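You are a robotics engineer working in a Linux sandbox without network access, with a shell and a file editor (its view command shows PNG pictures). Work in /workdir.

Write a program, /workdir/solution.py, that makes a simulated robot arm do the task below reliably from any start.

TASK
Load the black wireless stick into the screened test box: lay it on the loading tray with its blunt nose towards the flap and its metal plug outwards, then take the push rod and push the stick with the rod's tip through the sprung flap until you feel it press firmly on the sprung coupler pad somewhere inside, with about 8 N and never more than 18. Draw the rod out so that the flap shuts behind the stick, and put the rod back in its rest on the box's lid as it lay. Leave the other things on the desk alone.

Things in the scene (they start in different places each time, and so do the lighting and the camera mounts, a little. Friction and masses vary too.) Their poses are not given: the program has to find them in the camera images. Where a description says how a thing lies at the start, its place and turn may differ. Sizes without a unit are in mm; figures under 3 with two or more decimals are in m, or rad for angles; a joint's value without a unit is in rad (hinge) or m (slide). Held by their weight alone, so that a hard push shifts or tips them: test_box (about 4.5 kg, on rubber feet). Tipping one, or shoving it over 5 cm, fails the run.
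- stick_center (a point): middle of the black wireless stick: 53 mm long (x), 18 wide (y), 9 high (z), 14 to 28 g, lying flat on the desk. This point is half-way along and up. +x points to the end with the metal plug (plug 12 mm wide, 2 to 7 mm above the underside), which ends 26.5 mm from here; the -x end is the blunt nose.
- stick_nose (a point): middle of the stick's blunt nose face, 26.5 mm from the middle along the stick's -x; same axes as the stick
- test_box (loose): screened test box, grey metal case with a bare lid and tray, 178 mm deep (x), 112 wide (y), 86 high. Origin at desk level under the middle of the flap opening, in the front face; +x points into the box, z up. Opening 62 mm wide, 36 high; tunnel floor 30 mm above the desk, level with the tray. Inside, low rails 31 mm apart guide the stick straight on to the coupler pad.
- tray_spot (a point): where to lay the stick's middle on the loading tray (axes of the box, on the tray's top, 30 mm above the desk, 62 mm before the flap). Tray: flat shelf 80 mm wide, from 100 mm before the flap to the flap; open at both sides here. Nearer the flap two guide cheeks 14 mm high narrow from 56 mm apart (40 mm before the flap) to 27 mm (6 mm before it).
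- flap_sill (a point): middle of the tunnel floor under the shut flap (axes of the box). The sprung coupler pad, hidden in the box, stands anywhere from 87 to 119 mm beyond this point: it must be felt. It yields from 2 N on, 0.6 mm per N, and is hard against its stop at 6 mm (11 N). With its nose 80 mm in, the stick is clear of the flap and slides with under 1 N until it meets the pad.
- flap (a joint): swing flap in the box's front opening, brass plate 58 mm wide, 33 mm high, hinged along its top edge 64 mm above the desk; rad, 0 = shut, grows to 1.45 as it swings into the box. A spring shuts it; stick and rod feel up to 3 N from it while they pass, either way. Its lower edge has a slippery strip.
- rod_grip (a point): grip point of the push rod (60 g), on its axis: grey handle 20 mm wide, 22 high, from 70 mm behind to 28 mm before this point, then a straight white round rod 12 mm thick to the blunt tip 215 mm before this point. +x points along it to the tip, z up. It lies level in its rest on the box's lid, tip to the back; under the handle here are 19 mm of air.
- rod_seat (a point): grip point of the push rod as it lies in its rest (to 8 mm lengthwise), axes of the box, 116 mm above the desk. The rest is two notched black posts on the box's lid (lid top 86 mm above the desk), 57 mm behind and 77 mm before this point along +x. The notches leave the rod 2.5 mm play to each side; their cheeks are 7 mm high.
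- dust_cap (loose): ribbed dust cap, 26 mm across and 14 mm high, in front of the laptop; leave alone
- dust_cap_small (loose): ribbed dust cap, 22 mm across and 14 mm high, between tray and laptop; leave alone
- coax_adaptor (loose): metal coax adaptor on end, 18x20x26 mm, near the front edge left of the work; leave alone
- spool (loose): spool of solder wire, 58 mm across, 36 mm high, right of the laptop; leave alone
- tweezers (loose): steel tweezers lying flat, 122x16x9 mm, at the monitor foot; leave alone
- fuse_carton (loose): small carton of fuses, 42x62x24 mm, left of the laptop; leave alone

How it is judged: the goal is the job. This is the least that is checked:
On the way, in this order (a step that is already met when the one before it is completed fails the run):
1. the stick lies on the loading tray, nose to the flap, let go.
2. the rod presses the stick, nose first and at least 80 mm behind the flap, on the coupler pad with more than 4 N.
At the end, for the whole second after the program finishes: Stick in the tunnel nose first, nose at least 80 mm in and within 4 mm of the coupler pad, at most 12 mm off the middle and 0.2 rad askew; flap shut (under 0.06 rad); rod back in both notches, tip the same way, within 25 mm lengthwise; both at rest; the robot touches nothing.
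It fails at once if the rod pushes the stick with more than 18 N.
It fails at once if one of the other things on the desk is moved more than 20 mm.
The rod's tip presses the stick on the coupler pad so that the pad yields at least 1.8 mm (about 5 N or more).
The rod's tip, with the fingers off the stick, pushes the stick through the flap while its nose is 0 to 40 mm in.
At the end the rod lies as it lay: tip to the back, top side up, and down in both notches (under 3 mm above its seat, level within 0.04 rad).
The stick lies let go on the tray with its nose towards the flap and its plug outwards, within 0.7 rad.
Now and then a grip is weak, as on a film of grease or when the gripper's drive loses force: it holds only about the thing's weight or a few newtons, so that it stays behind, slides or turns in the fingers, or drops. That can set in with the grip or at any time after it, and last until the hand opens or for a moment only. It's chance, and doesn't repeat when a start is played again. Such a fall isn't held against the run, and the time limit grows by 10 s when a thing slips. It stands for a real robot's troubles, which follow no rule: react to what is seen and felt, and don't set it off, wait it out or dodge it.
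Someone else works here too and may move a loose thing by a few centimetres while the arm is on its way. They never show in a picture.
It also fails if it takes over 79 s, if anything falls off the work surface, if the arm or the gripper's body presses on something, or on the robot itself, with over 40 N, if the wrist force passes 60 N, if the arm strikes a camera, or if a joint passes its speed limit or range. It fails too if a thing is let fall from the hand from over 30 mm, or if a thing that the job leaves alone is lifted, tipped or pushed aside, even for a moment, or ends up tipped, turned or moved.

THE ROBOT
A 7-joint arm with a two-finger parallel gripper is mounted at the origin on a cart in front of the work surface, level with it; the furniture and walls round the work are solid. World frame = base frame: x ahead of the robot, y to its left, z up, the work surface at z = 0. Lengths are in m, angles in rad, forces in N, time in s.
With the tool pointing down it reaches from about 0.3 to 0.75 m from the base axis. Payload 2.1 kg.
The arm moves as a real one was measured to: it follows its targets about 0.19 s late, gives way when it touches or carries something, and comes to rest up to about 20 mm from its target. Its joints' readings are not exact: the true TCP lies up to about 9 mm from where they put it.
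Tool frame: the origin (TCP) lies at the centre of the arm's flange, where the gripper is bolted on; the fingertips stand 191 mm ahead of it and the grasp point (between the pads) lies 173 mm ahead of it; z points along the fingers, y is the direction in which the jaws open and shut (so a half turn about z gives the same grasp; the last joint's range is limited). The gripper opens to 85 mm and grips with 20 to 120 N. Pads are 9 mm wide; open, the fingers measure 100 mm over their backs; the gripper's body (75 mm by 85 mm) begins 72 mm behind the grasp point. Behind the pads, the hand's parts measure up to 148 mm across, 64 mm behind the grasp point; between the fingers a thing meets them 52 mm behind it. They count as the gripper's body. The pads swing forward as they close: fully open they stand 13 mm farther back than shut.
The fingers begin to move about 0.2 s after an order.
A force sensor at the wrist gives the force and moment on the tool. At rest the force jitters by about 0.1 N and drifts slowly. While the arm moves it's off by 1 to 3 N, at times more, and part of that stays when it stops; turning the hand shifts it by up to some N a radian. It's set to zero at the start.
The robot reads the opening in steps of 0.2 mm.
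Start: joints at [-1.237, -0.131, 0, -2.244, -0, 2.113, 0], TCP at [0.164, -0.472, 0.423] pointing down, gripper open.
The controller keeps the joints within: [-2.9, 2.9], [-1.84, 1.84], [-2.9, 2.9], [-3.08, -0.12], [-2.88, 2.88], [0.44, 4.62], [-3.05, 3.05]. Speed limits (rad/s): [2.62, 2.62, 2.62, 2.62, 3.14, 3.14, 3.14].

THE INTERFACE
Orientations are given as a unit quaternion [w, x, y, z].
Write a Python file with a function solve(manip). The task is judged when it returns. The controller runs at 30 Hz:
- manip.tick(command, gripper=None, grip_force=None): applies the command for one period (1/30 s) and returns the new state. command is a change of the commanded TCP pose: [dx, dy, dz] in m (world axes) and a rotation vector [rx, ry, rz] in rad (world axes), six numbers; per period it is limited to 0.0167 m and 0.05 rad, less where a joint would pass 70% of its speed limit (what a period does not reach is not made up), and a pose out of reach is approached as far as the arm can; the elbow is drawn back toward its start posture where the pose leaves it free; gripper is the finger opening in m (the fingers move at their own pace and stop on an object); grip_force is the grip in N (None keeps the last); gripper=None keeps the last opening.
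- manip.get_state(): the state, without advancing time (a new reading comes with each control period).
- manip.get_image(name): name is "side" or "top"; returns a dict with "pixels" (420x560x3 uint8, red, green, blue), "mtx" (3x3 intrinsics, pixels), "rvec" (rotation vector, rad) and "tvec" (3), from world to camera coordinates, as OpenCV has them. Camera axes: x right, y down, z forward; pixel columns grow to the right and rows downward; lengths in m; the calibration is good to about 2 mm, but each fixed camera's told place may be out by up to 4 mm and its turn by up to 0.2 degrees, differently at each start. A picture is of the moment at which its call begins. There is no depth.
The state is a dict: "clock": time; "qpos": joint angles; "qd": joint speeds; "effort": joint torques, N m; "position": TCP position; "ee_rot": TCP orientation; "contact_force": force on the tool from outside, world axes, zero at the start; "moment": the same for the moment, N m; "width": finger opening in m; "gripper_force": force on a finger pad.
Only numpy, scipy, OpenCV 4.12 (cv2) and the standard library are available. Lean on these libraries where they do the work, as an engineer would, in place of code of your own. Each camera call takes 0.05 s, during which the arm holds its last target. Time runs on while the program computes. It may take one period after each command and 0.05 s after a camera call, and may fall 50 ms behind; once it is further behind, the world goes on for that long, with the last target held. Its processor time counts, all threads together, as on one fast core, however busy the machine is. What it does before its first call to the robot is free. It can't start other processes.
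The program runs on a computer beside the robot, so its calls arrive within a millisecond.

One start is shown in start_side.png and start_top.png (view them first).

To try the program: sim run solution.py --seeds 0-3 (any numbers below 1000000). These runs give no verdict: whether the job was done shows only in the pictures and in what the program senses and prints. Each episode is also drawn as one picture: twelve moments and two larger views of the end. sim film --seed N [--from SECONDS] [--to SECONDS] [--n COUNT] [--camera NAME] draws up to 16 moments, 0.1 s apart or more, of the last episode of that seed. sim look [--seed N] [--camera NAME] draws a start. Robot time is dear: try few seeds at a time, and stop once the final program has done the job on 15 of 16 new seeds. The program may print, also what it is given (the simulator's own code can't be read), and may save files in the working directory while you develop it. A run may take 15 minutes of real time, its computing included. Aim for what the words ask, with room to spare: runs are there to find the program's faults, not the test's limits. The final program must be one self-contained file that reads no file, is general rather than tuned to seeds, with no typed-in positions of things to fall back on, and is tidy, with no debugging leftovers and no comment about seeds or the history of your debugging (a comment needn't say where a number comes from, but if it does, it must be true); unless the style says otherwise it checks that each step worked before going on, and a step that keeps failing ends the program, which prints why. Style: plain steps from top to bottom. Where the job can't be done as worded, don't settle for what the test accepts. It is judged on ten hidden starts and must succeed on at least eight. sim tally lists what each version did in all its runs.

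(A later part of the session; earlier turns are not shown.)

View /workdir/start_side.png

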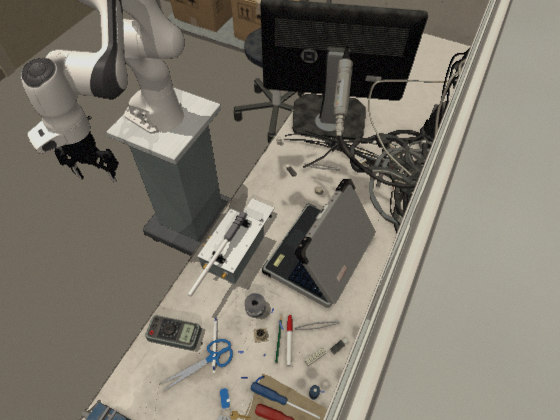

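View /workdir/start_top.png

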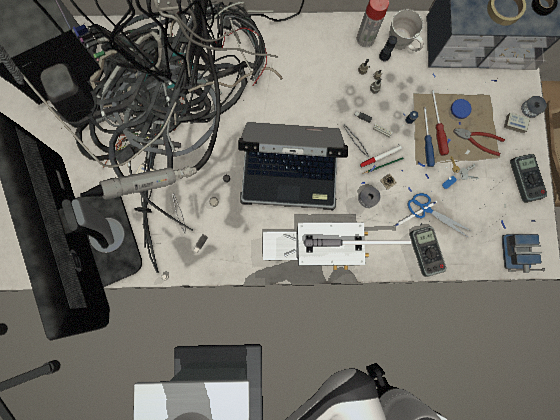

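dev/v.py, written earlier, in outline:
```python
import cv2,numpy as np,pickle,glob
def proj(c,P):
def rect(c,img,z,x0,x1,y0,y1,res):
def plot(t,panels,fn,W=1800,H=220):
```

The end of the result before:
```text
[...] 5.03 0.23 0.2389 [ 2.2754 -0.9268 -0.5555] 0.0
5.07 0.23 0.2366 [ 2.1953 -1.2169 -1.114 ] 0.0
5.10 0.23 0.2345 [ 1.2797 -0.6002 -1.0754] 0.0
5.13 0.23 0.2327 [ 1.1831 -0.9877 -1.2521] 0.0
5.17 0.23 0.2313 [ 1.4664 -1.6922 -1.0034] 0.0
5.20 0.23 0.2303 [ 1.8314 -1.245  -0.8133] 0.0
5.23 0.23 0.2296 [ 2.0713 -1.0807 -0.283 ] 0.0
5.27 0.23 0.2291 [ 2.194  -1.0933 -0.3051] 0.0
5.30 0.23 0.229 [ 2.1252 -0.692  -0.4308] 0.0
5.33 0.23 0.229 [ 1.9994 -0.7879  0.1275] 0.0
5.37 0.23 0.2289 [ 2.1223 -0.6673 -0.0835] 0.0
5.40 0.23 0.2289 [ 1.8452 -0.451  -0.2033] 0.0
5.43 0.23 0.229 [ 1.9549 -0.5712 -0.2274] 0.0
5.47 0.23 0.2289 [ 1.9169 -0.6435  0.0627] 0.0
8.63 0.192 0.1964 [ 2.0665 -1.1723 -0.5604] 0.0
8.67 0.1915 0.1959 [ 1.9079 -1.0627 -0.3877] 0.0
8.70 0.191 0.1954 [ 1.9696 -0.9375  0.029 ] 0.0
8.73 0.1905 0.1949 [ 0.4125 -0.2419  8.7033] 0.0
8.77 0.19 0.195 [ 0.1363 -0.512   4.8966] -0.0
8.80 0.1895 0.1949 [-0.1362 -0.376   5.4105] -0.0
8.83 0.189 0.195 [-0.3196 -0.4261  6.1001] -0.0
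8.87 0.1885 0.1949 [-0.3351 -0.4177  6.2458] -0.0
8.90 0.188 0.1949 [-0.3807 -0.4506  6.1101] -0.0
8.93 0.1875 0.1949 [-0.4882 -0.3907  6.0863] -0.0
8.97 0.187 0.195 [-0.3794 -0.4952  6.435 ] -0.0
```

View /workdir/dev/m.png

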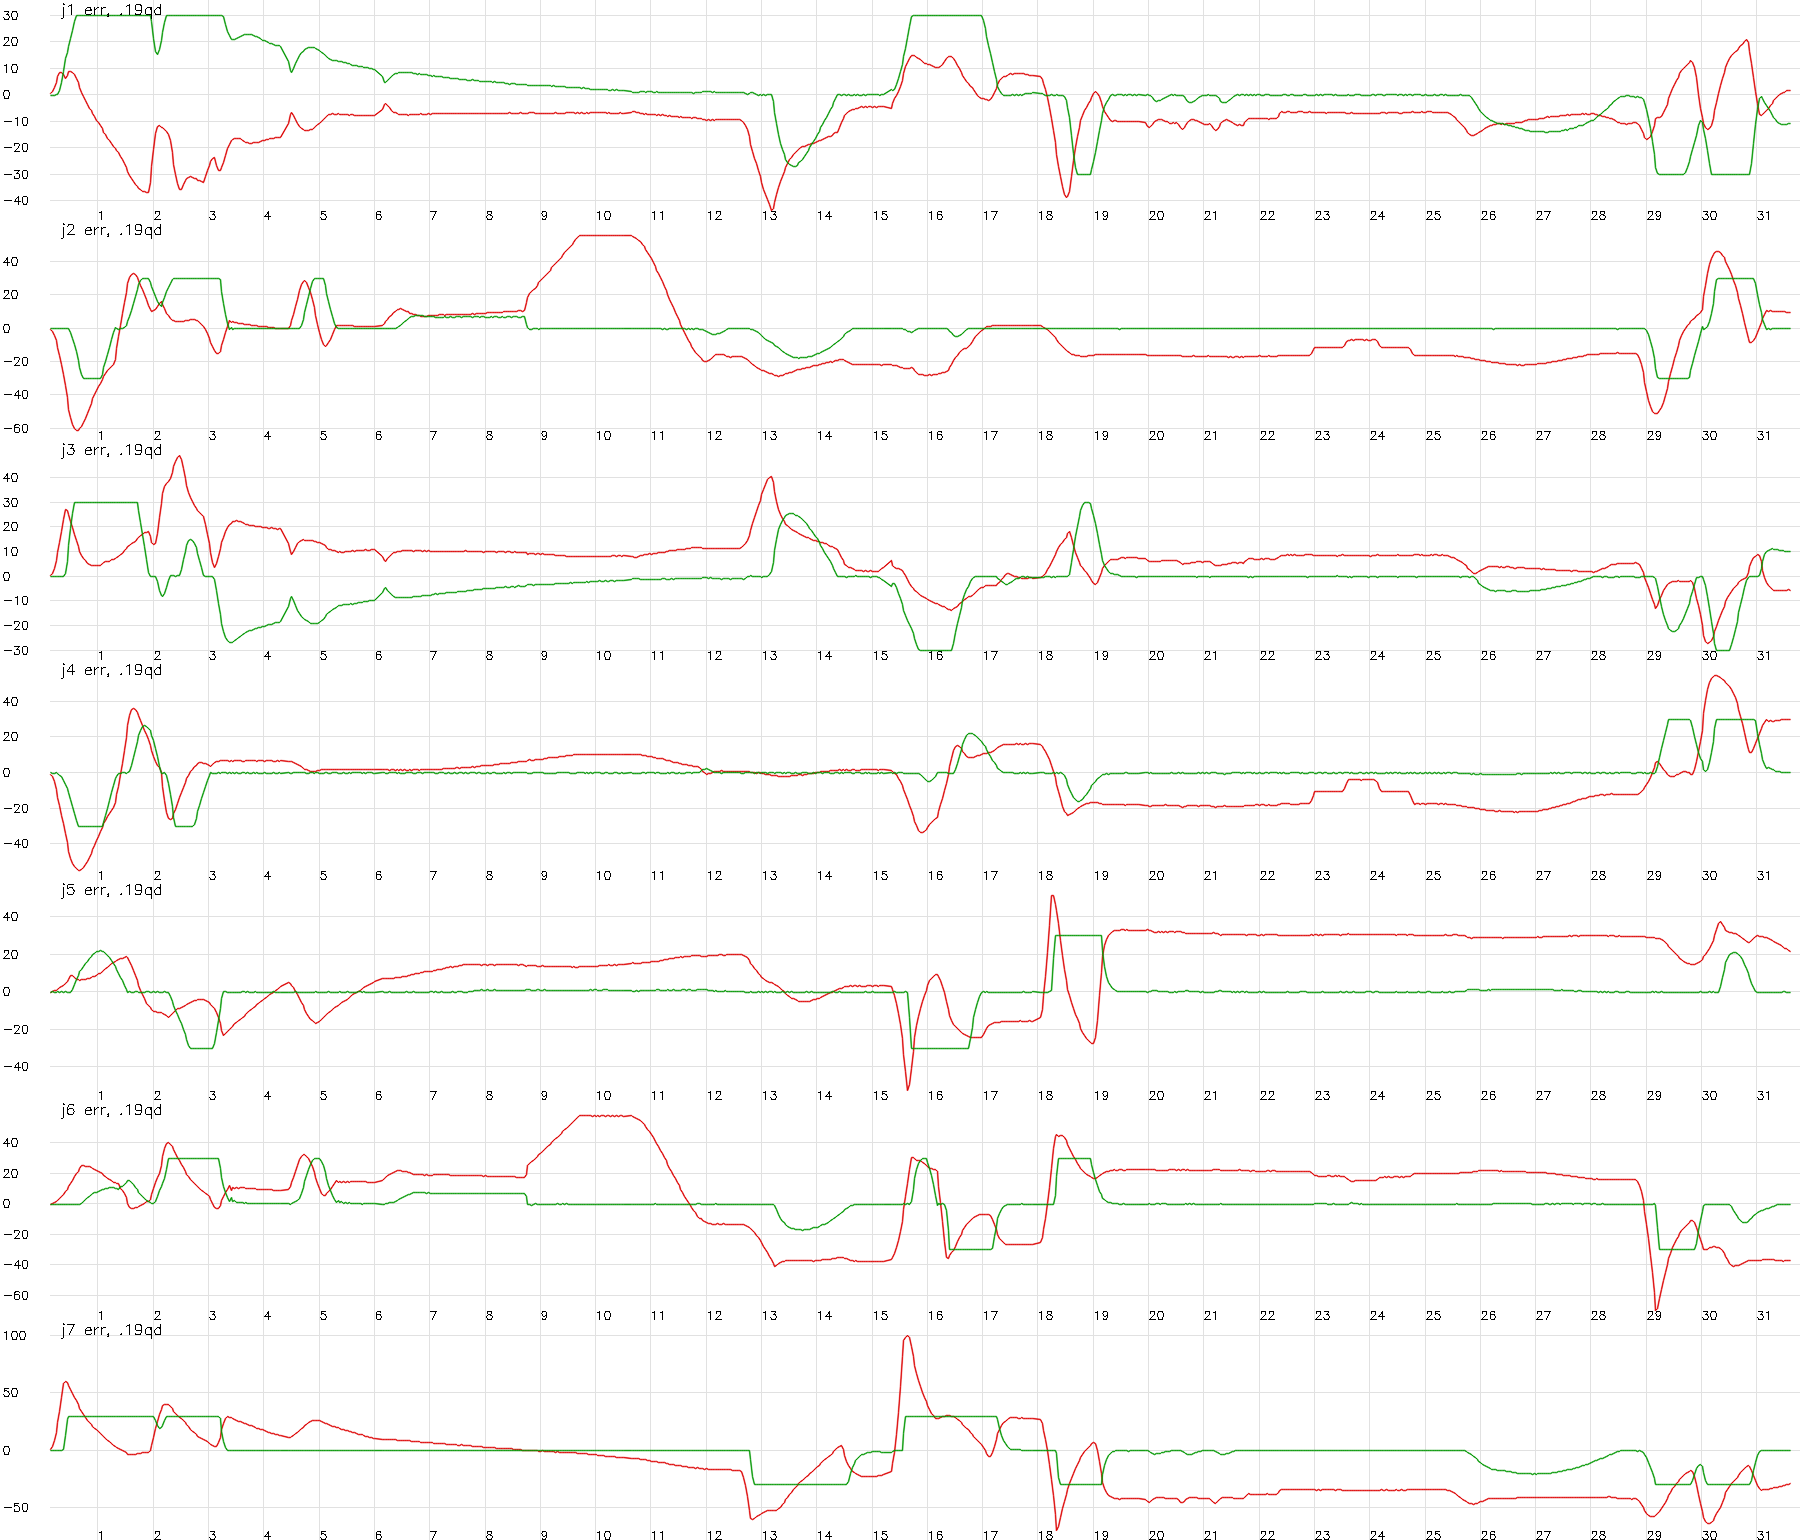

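```bash
cd /workdir; python3 - <<'E'
import sys;sys.path.insert(0,'dev')
from v import *
from scipy.spatial.transform import Rotation as Rot
np.set_printoptions(precision=4,suppress=True,linewidth=200)
L,I=pickle.load(open('dev/exp1.pkl','rb'))
g=lambda k:np.array([l[k] for l in L]);t=g('clock')
p,cp,q,qd=g('position'),g('cp'),g('qpos'),g('qd');r=Rot.from_quat(g('ee_rot'),scalar_first=True);cr=Rot.from_quat(g('cr'))
E=np.c_[cp-p,(cr*r.inv()).as_rotvec()]
dq=np.array([np.linalg.pinv(fk(a)[1])@e for a,e in zip(q,E)]);qt=q+dq
qdd=np.gradient(qd,t,axis=0)
for j in range(7):
  for d in (0,.033,.066,.1,.133):
    e=np.interp(t-d,t,qt[:,j])-q[:,j];m=(abs(qd[:,j])>.02)&~((t>8.6)&(t<12))
    A=np.c_[qdd[:,j],qd[:,j],np.sign(qd[:,j]),t*0+1][m];x=np.linalg.lstsq(A,e[m],rcond=None)[0]
    print(j+1,d,x,(A@x-e[m]).std().round(4))
V=np.gradient(p,t,axis=0);Ac=np.gradient(V,t,axis=0)
for j in range(3):
  for d in (0,.033,.066,.1,.133):
    e=np.interp(t-d,t,cp[:,j])-p[:,j];m=(abs(V[:,j])>.01)&~((t>8.6)&(t<12))
    A=np.c_[Ac[:,j],V[:,j],np.sign(V[:,j]),t*0+1][m];x=np.linalg.lstsq(A,e[m],rcond=None)[0]
    print('xyz'[j],d,x,(A@x-e[m]).std().round(4))
E
```

```text
1 0 [ 0.0146  0.1584  0.0029 -0.0076] 0.0106
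1 0.033 [ 0.011   0.1284  0.0027 -0.0079] 0.0106
1 0.066 [ 0.0081  0.0975  0.0026 -0.0081] 0.0106
1 0.1 [ 0.006   0.065   0.0025 -0.0083] 0.0107
1 0.133 [ 0.0046  0.033   0.0025 -0.0084] 0.0107
2 0 [ 0.0233  0.1944  0.0182 -0.0084] 0.0088
2 0.033 [ 0.0174  0.1707  0.0177 -0.0087] 0.0087
2 0.066 [ 0.012   0.1446  0.0173 -0.0089] 0.0087
2 0.1 [ 0.007   0.1154  0.017  -0.0091] 0.0087
2 0.133 [ 0.003   0.0853  0.0167 -0.0092] 0.0087
3 0 [0.0046 0.2025 0.0015 0.0083] 0.0107
3 0.033 [0.0005 0.1671 0.0021 0.0086] 0.0108
3 0.066 [-0.0027  0.1308  0.0028  0.0089] 0.0109
3 0.1 [-0.0051  0.0928  0.0034  0.0092] 0.011
3 0.133 [-0.0065  0.0559  0.004   0.0095] 0.0111
4 0 [ 0.0149  0.2416  0.0146 -0.0037] 0.0142
4 0.033 [ 0.009   0.2181  0.0136 -0.004 ] 0.0139
4 0.066 [ 0.0036  0.1918  0.0127 -0.0042] 0.0137
4 0.1 [-0.0013  0.1623  0.0118 -0.0043] 0.0136
4 0.133 [-0.0052  0.1319  0.0109 -0.0043] 0.0136
5 0 [ 0.004   0.1559  0.0223 -0.0003] 0.0108
5 0.033 [ 0.0002  0.1237  0.0221 -0.0003] 0.011
5 0.066 [-0.0028  0.0903  0.0222 -0.0004] 0.0113
5 0.1 [-0.0049  0.055   0.0223 -0.0005] 0.0116
5 0.133 [-0.0059  0.0204  0.0222 -0.0007] 0.0119
6 0 [ 0.0118  0.1739  0.0268 -0.0055] 0.0078
6 0.033 [ 0.0066  0.1457  0.0264 -0.0054] 0.0079
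6 0.066 [ 0.0019  0.1154  0.026  -0.0053] 0.0081
6 0.1 [-0.0023  0.0823  0.0257 -0.0052] 0.0082
6 0.133 [-0.0056  0.0487  0.0255 -0.0051] 0.0084
7 0 [ 0.0111  0.1846  0.032  -0.0042] 0.0109
7 0.033 [ 0.0061  0.1531  0.0315 -0.0044] 0.0104
7 0.066 [ 0.0019  0.1207  0.0313 -0.0045] 0.0103
7 0.1 [-0.0015  0.0866  0.0314 -0.0045] 0.0102
7 0.133 [-0.0038  0.053   0.0316 -0.0045] 0.0103
x 0 [ 0.0075  0.1617 -0.0014  0.0047] 0.0039
x 0.033 [ 0.0041  0.1277 -0.0009  0.0045] 0.0038
x 0.066 [ 0.0015  0.0934 -0.0004  0.0042] 0.0038
x 0.1 [-0.0005  0.0578  0.0001  0.004 ] 0.0038
x 0.133 [-0.0016  0.0231  0.0006  0.0038] 0.0037
y 0 [ 0.0225  0.186   0.0019 -0.0015] 0.0032
y 0.033 [ 0.0176  0.1598  0.0015 -0.0015] 0.0027
y 0.066 [ 0.0133  0.132   0.0011 -0.0015] 0.0025
y 0.1 [ 0.0096  0.1017  0.0008 -0.0015] 0.0024
y 0.133 [ 0.0068  0.0712  0.0007 -0.0015] 0.0023
z 0 [0.0233 0.1922 0.0035 0.004 ] 0.0028
z 0.033 [0.0182 0.1661 0.0034 0.0039] 0.0025
z 0.066 [0.0136 0.1383 0.0033 0.0039] 0.0023
z 0.1 [0.0095 0.1081 0.0033 0.0039] 0.0022
z 0.133 [0.0063 0.0773 0.0033 0.0039] 0.0022
```

```bash
cd /workdir; cat > dev/t1.py <<'E'
import numpy as np, itertools
def run(P,D,I,sat,a,b,d,f,amp,T,ff=.19):
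    n=int((T+2)*30);x=v=0;integ=-f*.0;U=[];X=[];R=[]
    def ref(t):
        u=np.clip(t/T,0,1);return amp*u**3*(10-15*u+6*u*u),amp*30*u*u*(1-u)**2/T
    for k in range(n):
        t=k/30;r,rv=ref(t-.1);e=r-x
        integ+=I*np.clip(e,-sat,sat)/30
        r2,v2=ref(t)
        U.append(r2+(ff-.1)*v2+P*e+D*(rv-v)+integ)
        for s in range(16):
            tt=t+s/480-d;u=U[int(tt*30+1e-6)] if tt>=0 else 0
            F=u-x-b*v;vn=v+F/a/480;df=f/a/480
            v=0 if abs(vn)<df else vn-np.sign(vn)*df;x+=v/480
        X.append(x);R.append(ref(t+1/30-.1)[0])
    e=np.array(X)-R;k=int(T*30)+3
    return abs(e).max(),abs(e[k+6:]).max(),abs(e[k+18:]).max()
for P,D,I in [(0,0,3),(1,0,4),(1,.1,5),(1,.1,8),(1.5,.15,8),(1.5,.15,12),(2,.2,10),(2,.2,15),(3,.3,15)]:
    o=[]
    for a,b,d in [(.023,.19,0.0),(.018,.16,.033),(.013,.135,.066),(.004,.12,.05),(.008,.1,.1)]:
        o.append(np.max([run(P,D,I,3,a,b,d,4,A,T) for A,T in[(3,.3),(30,.7),(150,1.2)]],0))
    print(P,D,I,*[np.round(x,1) for x in o])
E
python3 dev/t1.py
```

```text
0 0 3 [11.1  7.8  4.9] [12.3  7.7  4.4] [13.5  7.2  4.7] [3.3 2.  0.2] [12.9  6.1  4.3]
1 0 4 [6.7 3.  0.9] [7.9 2.8 0.9] [9.3 2.5 1. ] [2.5 0.7 0.3] [9.9 2.  1.3]
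1 0.1 5 [5.4 3.1 1.6] [6.  2.8 1. ] [7.  3.  1.1] [1.8 0.8 0.2] [7.8 2.4 0.7]
1 0.1 8 [4.9 3.  0.5] [5.6 2.9 0.5] [6.7 2.5 0.4] [1.8 0.3 0.1] [7.7 2.  0.6]
1.5 0.15 8 [3.9 2.2 0.3] [4.5 2.2 0.1] [5.6 1.5 0.4] [1.6 0.5 0. ] [133.2 133.2 133.2]
1.5 0.15 12 [3.5 1.8 0.5] [4.2 1.1 0.5] [5.4 1.2 0.7] [1.5 0.3 0.3] [111.3 111.3 111.3]
2 0.2 10 [3.2 1.8 0.2] [3.6 1.7 0.1] [4.8 1.3 0.7] [2.6 0.8 0.8] [45610.1 45610.1 45610.1]
2 0.2 15 [2.8 1.2 0.3] [3.4 0.7 0.2] [4.7 1.2 0.3] [2.4 1.  0.2] [51083. 51083. 51083.]
3 0.3 15 [2.2 1.2 0.1] [2.5 1.1 0.2] [755.8 755.8 755.8] [2.68419944e+08 2.68419944e+08 2.68419944e+08] [70021246.3 70021246.3 70021246.3]
```

```bash
cd /workdir; mkdir -p dev/looks; time (for s in $(seq 0 59); do for c in top side; do f=$(sim look --seed $s --camera $c | sed 's/picture: //'); mv $f dev/looks/${s}_$c.png; done; done); rm pics/look_*; cat > dev/cal.py <<'E'
import sys;sys.path.insert(0,'dev')
from v import *
d=pickle.load(open(sorted(glob.glob('dev/g_*'))[0],'rb'));sift=cv2.SIFT_create(contrastThreshold=.01);out={}
for n in('top','side'):
    c=d[n][0];R=cv2.Rodrigues(c['rvec'])[0];C=-R.T@c['tvec']
    def feat(im):
        g=cv2.resize(cv2.cvtColor(im,cv2.COLOR_RGB2GRAY),None,fx=2,fy=2,interpolation=cv2.INTER_CUBIC)
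        k,de=sift.detectAndCompute(g,None);return (np.array([x.pt for x in k])-.5)/2,de
    u0,d0=feat(c['pixels']);ray=np.c_[u0,np.ones(len(u0))]@np.linalg.inv(c['mtx']).T@R;P=C+ray*(-(C[2]-.003)/ray[:,2:])
    ok=(P[:,0]>.43)&(P[:,0]<1.15)&(P[:,1]<.3)&(P[:,1]>-1)&~((P[:,0]<.9)&(P[:,1]<-.08)&(P[:,1]>-.45));P=P[ok];d0=d0[ok]
    for s in range(60):
        im=np.ascontiguousarray(cv2.imread(f'dev/looks/{s}_{n}.png')[...,::-1]);u,de=feat(im)
        m=[a for a,b in cv2.BFMatcher().knnMatch(d0,de,2) if a.distance<.75*b.distance]
        o,rv,tv,inl=cv2.solvePnPRansac(P[[a.queryIdx for a in m]],u[[a.trainIdx for a in m]],c['mtx'],None,c['rvec'].copy().reshape(3,1),c['tvec'].copy().reshape(3,1),True,500,1.0)
        out.setdefault(s,{})[n]=dict(pixels=im,mtx=c['mtx'],rvec=rv.ravel(),tvec=tv.ravel())
        if s<6:print(n,s,len(inl),(-cv2.Rodrigues(rv)[0].T@tv).ravel())
pickle.dump(out,open('dev/looks.pkl','wb'))
o=[rect(out[s]['top'],out[s]['top']['pixels'][...,::-1].copy(),0,.40,.70,-.62,.2,.002) for s in range(60)]
o=[x[:150,:410] for x in o]
cv2.imwrite('dev/m.png',np.vstack([np.hstack(o[i:i+5]) for i in range(0,60,5)]))
E
python3 dev/cal.py
```

View /workdir/dev/m.png

```text
top 0 793 [ 0.44285178 -0.20900483  1.39721309]
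top 1 350 [ 0.46967852 -0.21399973  1.40556622]
top 2 260 [ 0.38526449 -0.17878772  1.40135842]
top 3 250 [ 0.481135   -0.20569931  1.44154664]
top 4 361 [ 0.47117228 -0.23012148  1.40575016]
top 5 229 [ 0.42858313 -0.19735936  1.44119032]
side 0 157 [ 1.011149   -0.95498656  1.1284555 ]
side 1 35 [ 1.05748678 -0.95085378  1.13924589]
side 2 55 [ 0.95549152 -0.91964925  1.18032268]
side 3 58 [ 0.93890593 -1.00776059  1.15017366]
side 4 53 [ 0.99684887 -0.93174761  1.15860622]
side 5 34 [ 0.96965754 -0.93188406  1.15701561]

real	4m51.733s
user	0m4.873s
sys	0m1.412s
```

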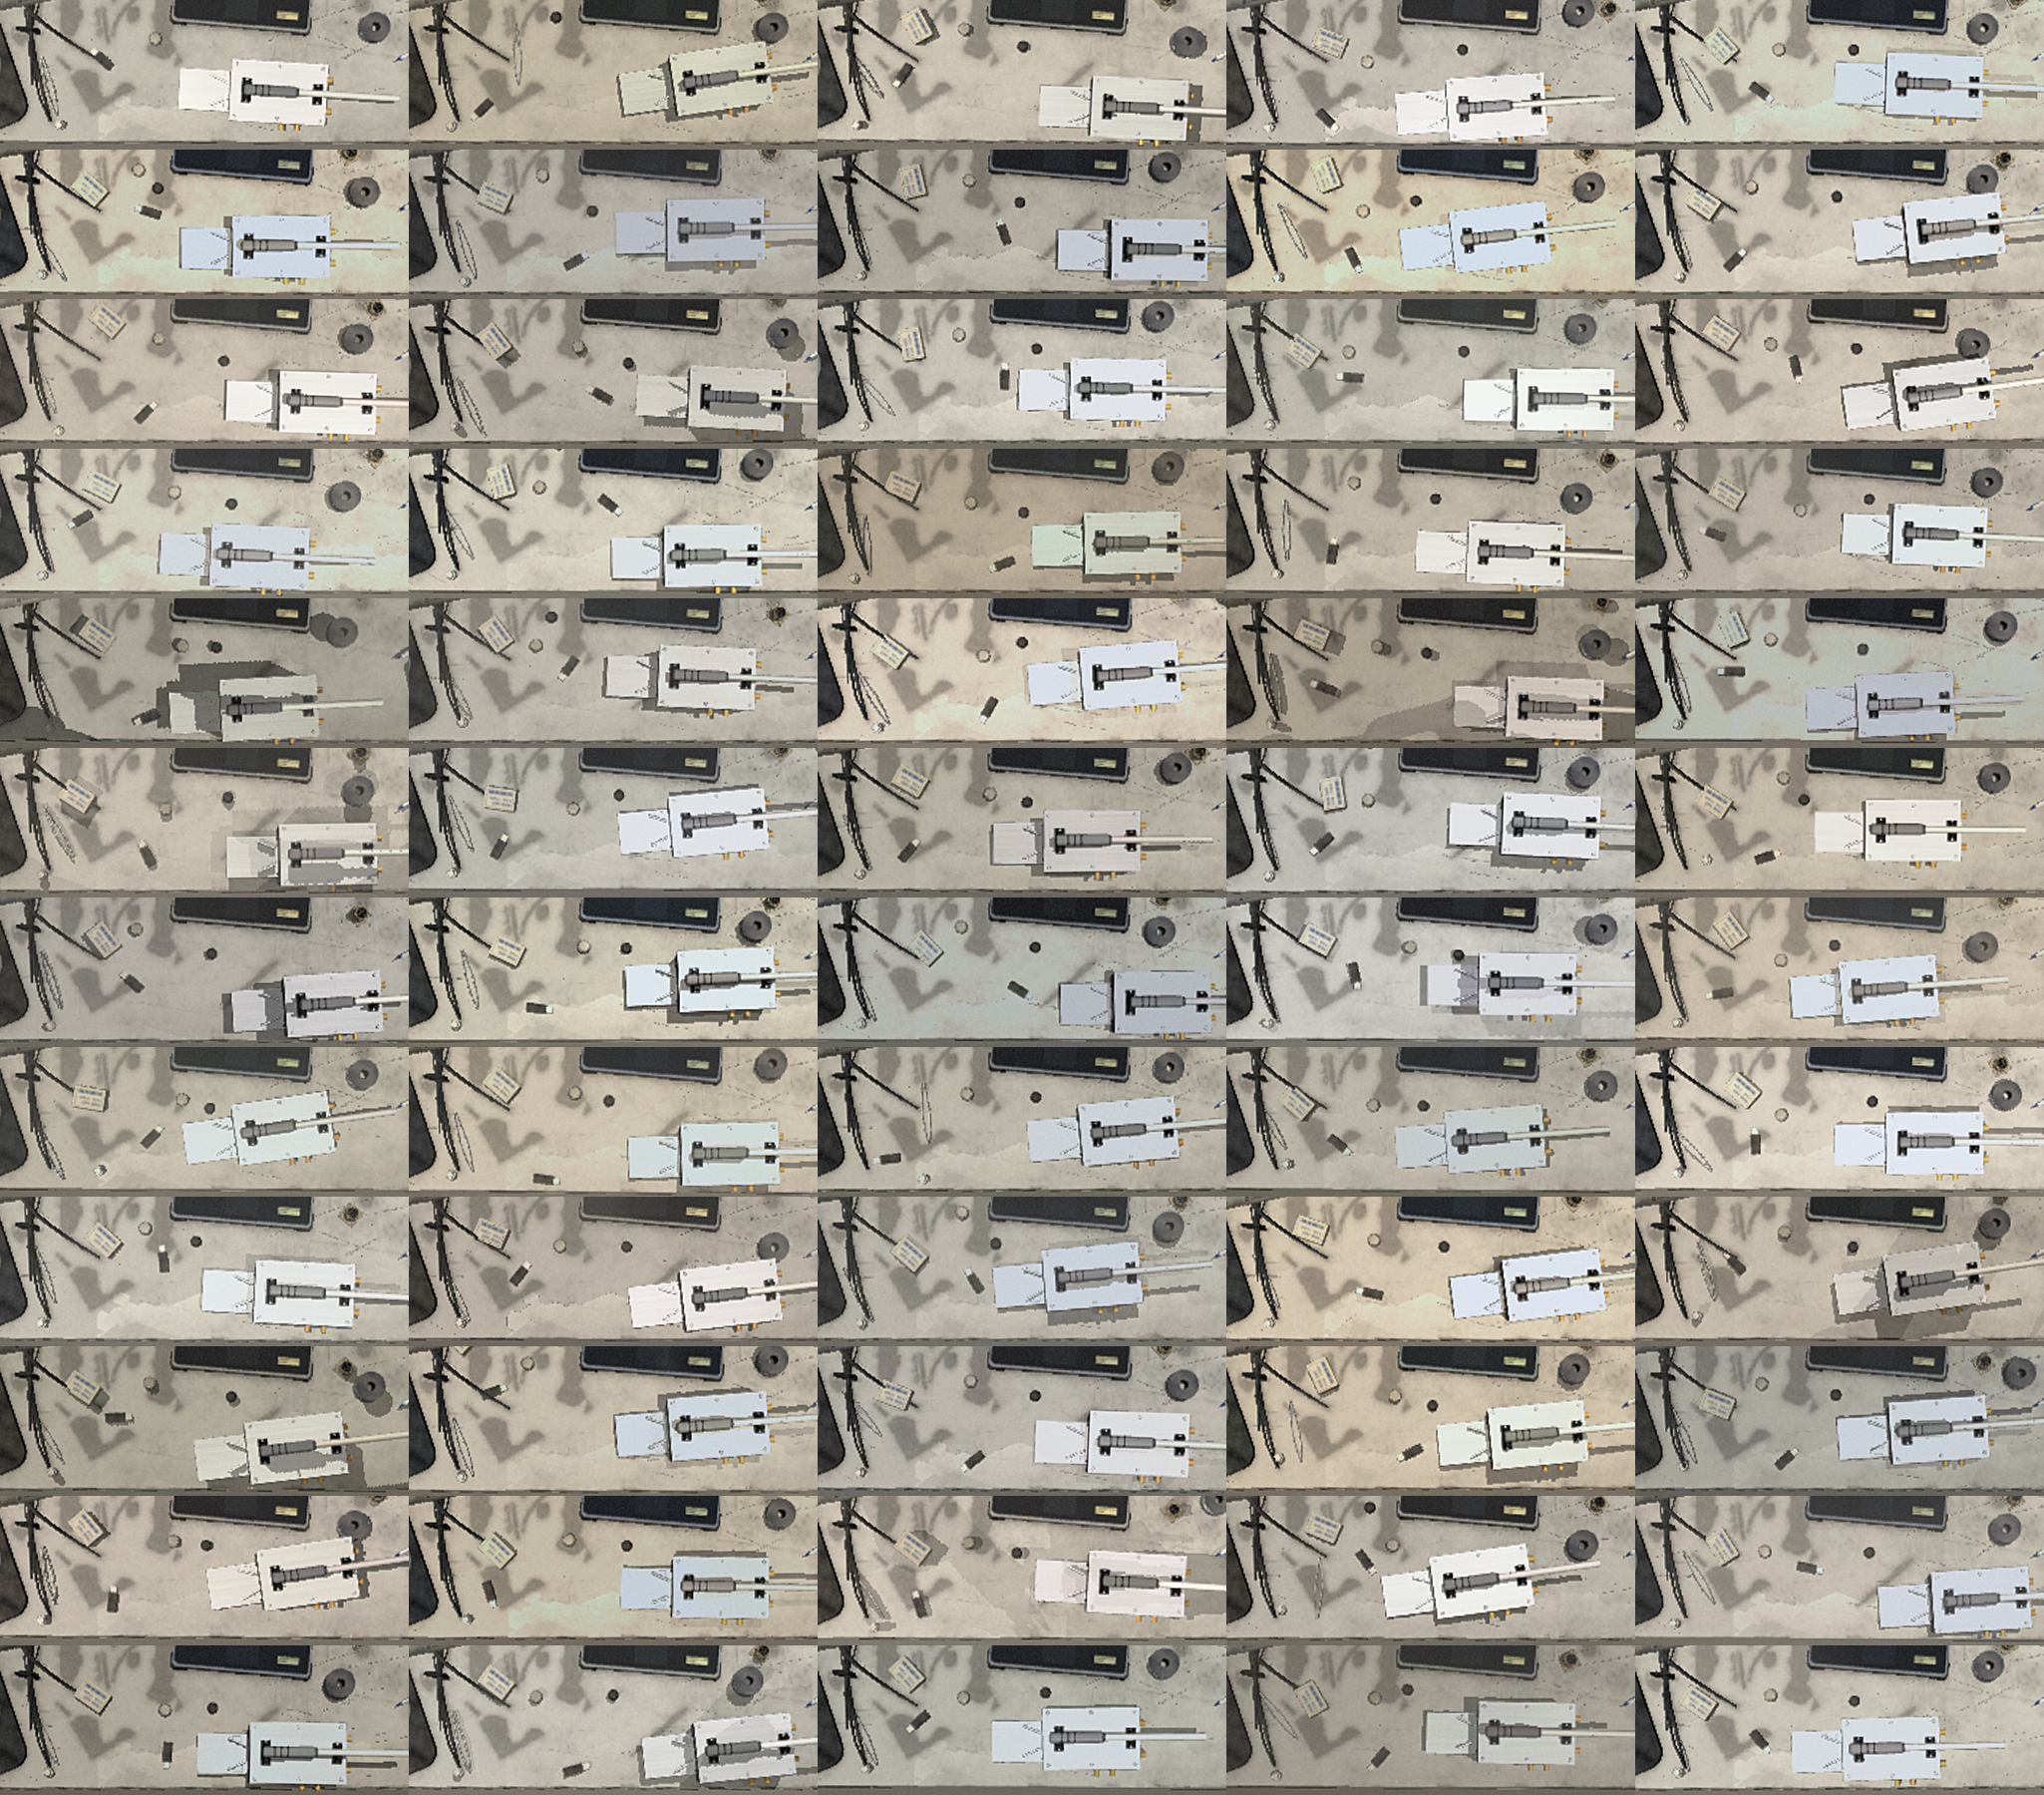

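```bash
cd /workdir; python3 - <<'E'
import sys;sys.path.insert(0,'dev')
from v import *
d=pickle.load(open(sorted(glob.glob('dev/g_*'))[0],'rb'))
for n in ('top','side'):
    a=cv2.imread(f'dev/looks/0_{n}.png');b=d[n][0]['pixels'][...,::-1];print(a.shape,(a.astype(float)-b).std())
cv2.imwrite('dev/m.png',np.hstack([a,b,cv2.imread('dev/looks/33_side.png')]))
E
```

View /workdir/dev/m.png

```text
(420, 560, 3) 0.0
(420, 560, 3) 2.90046027047875
```

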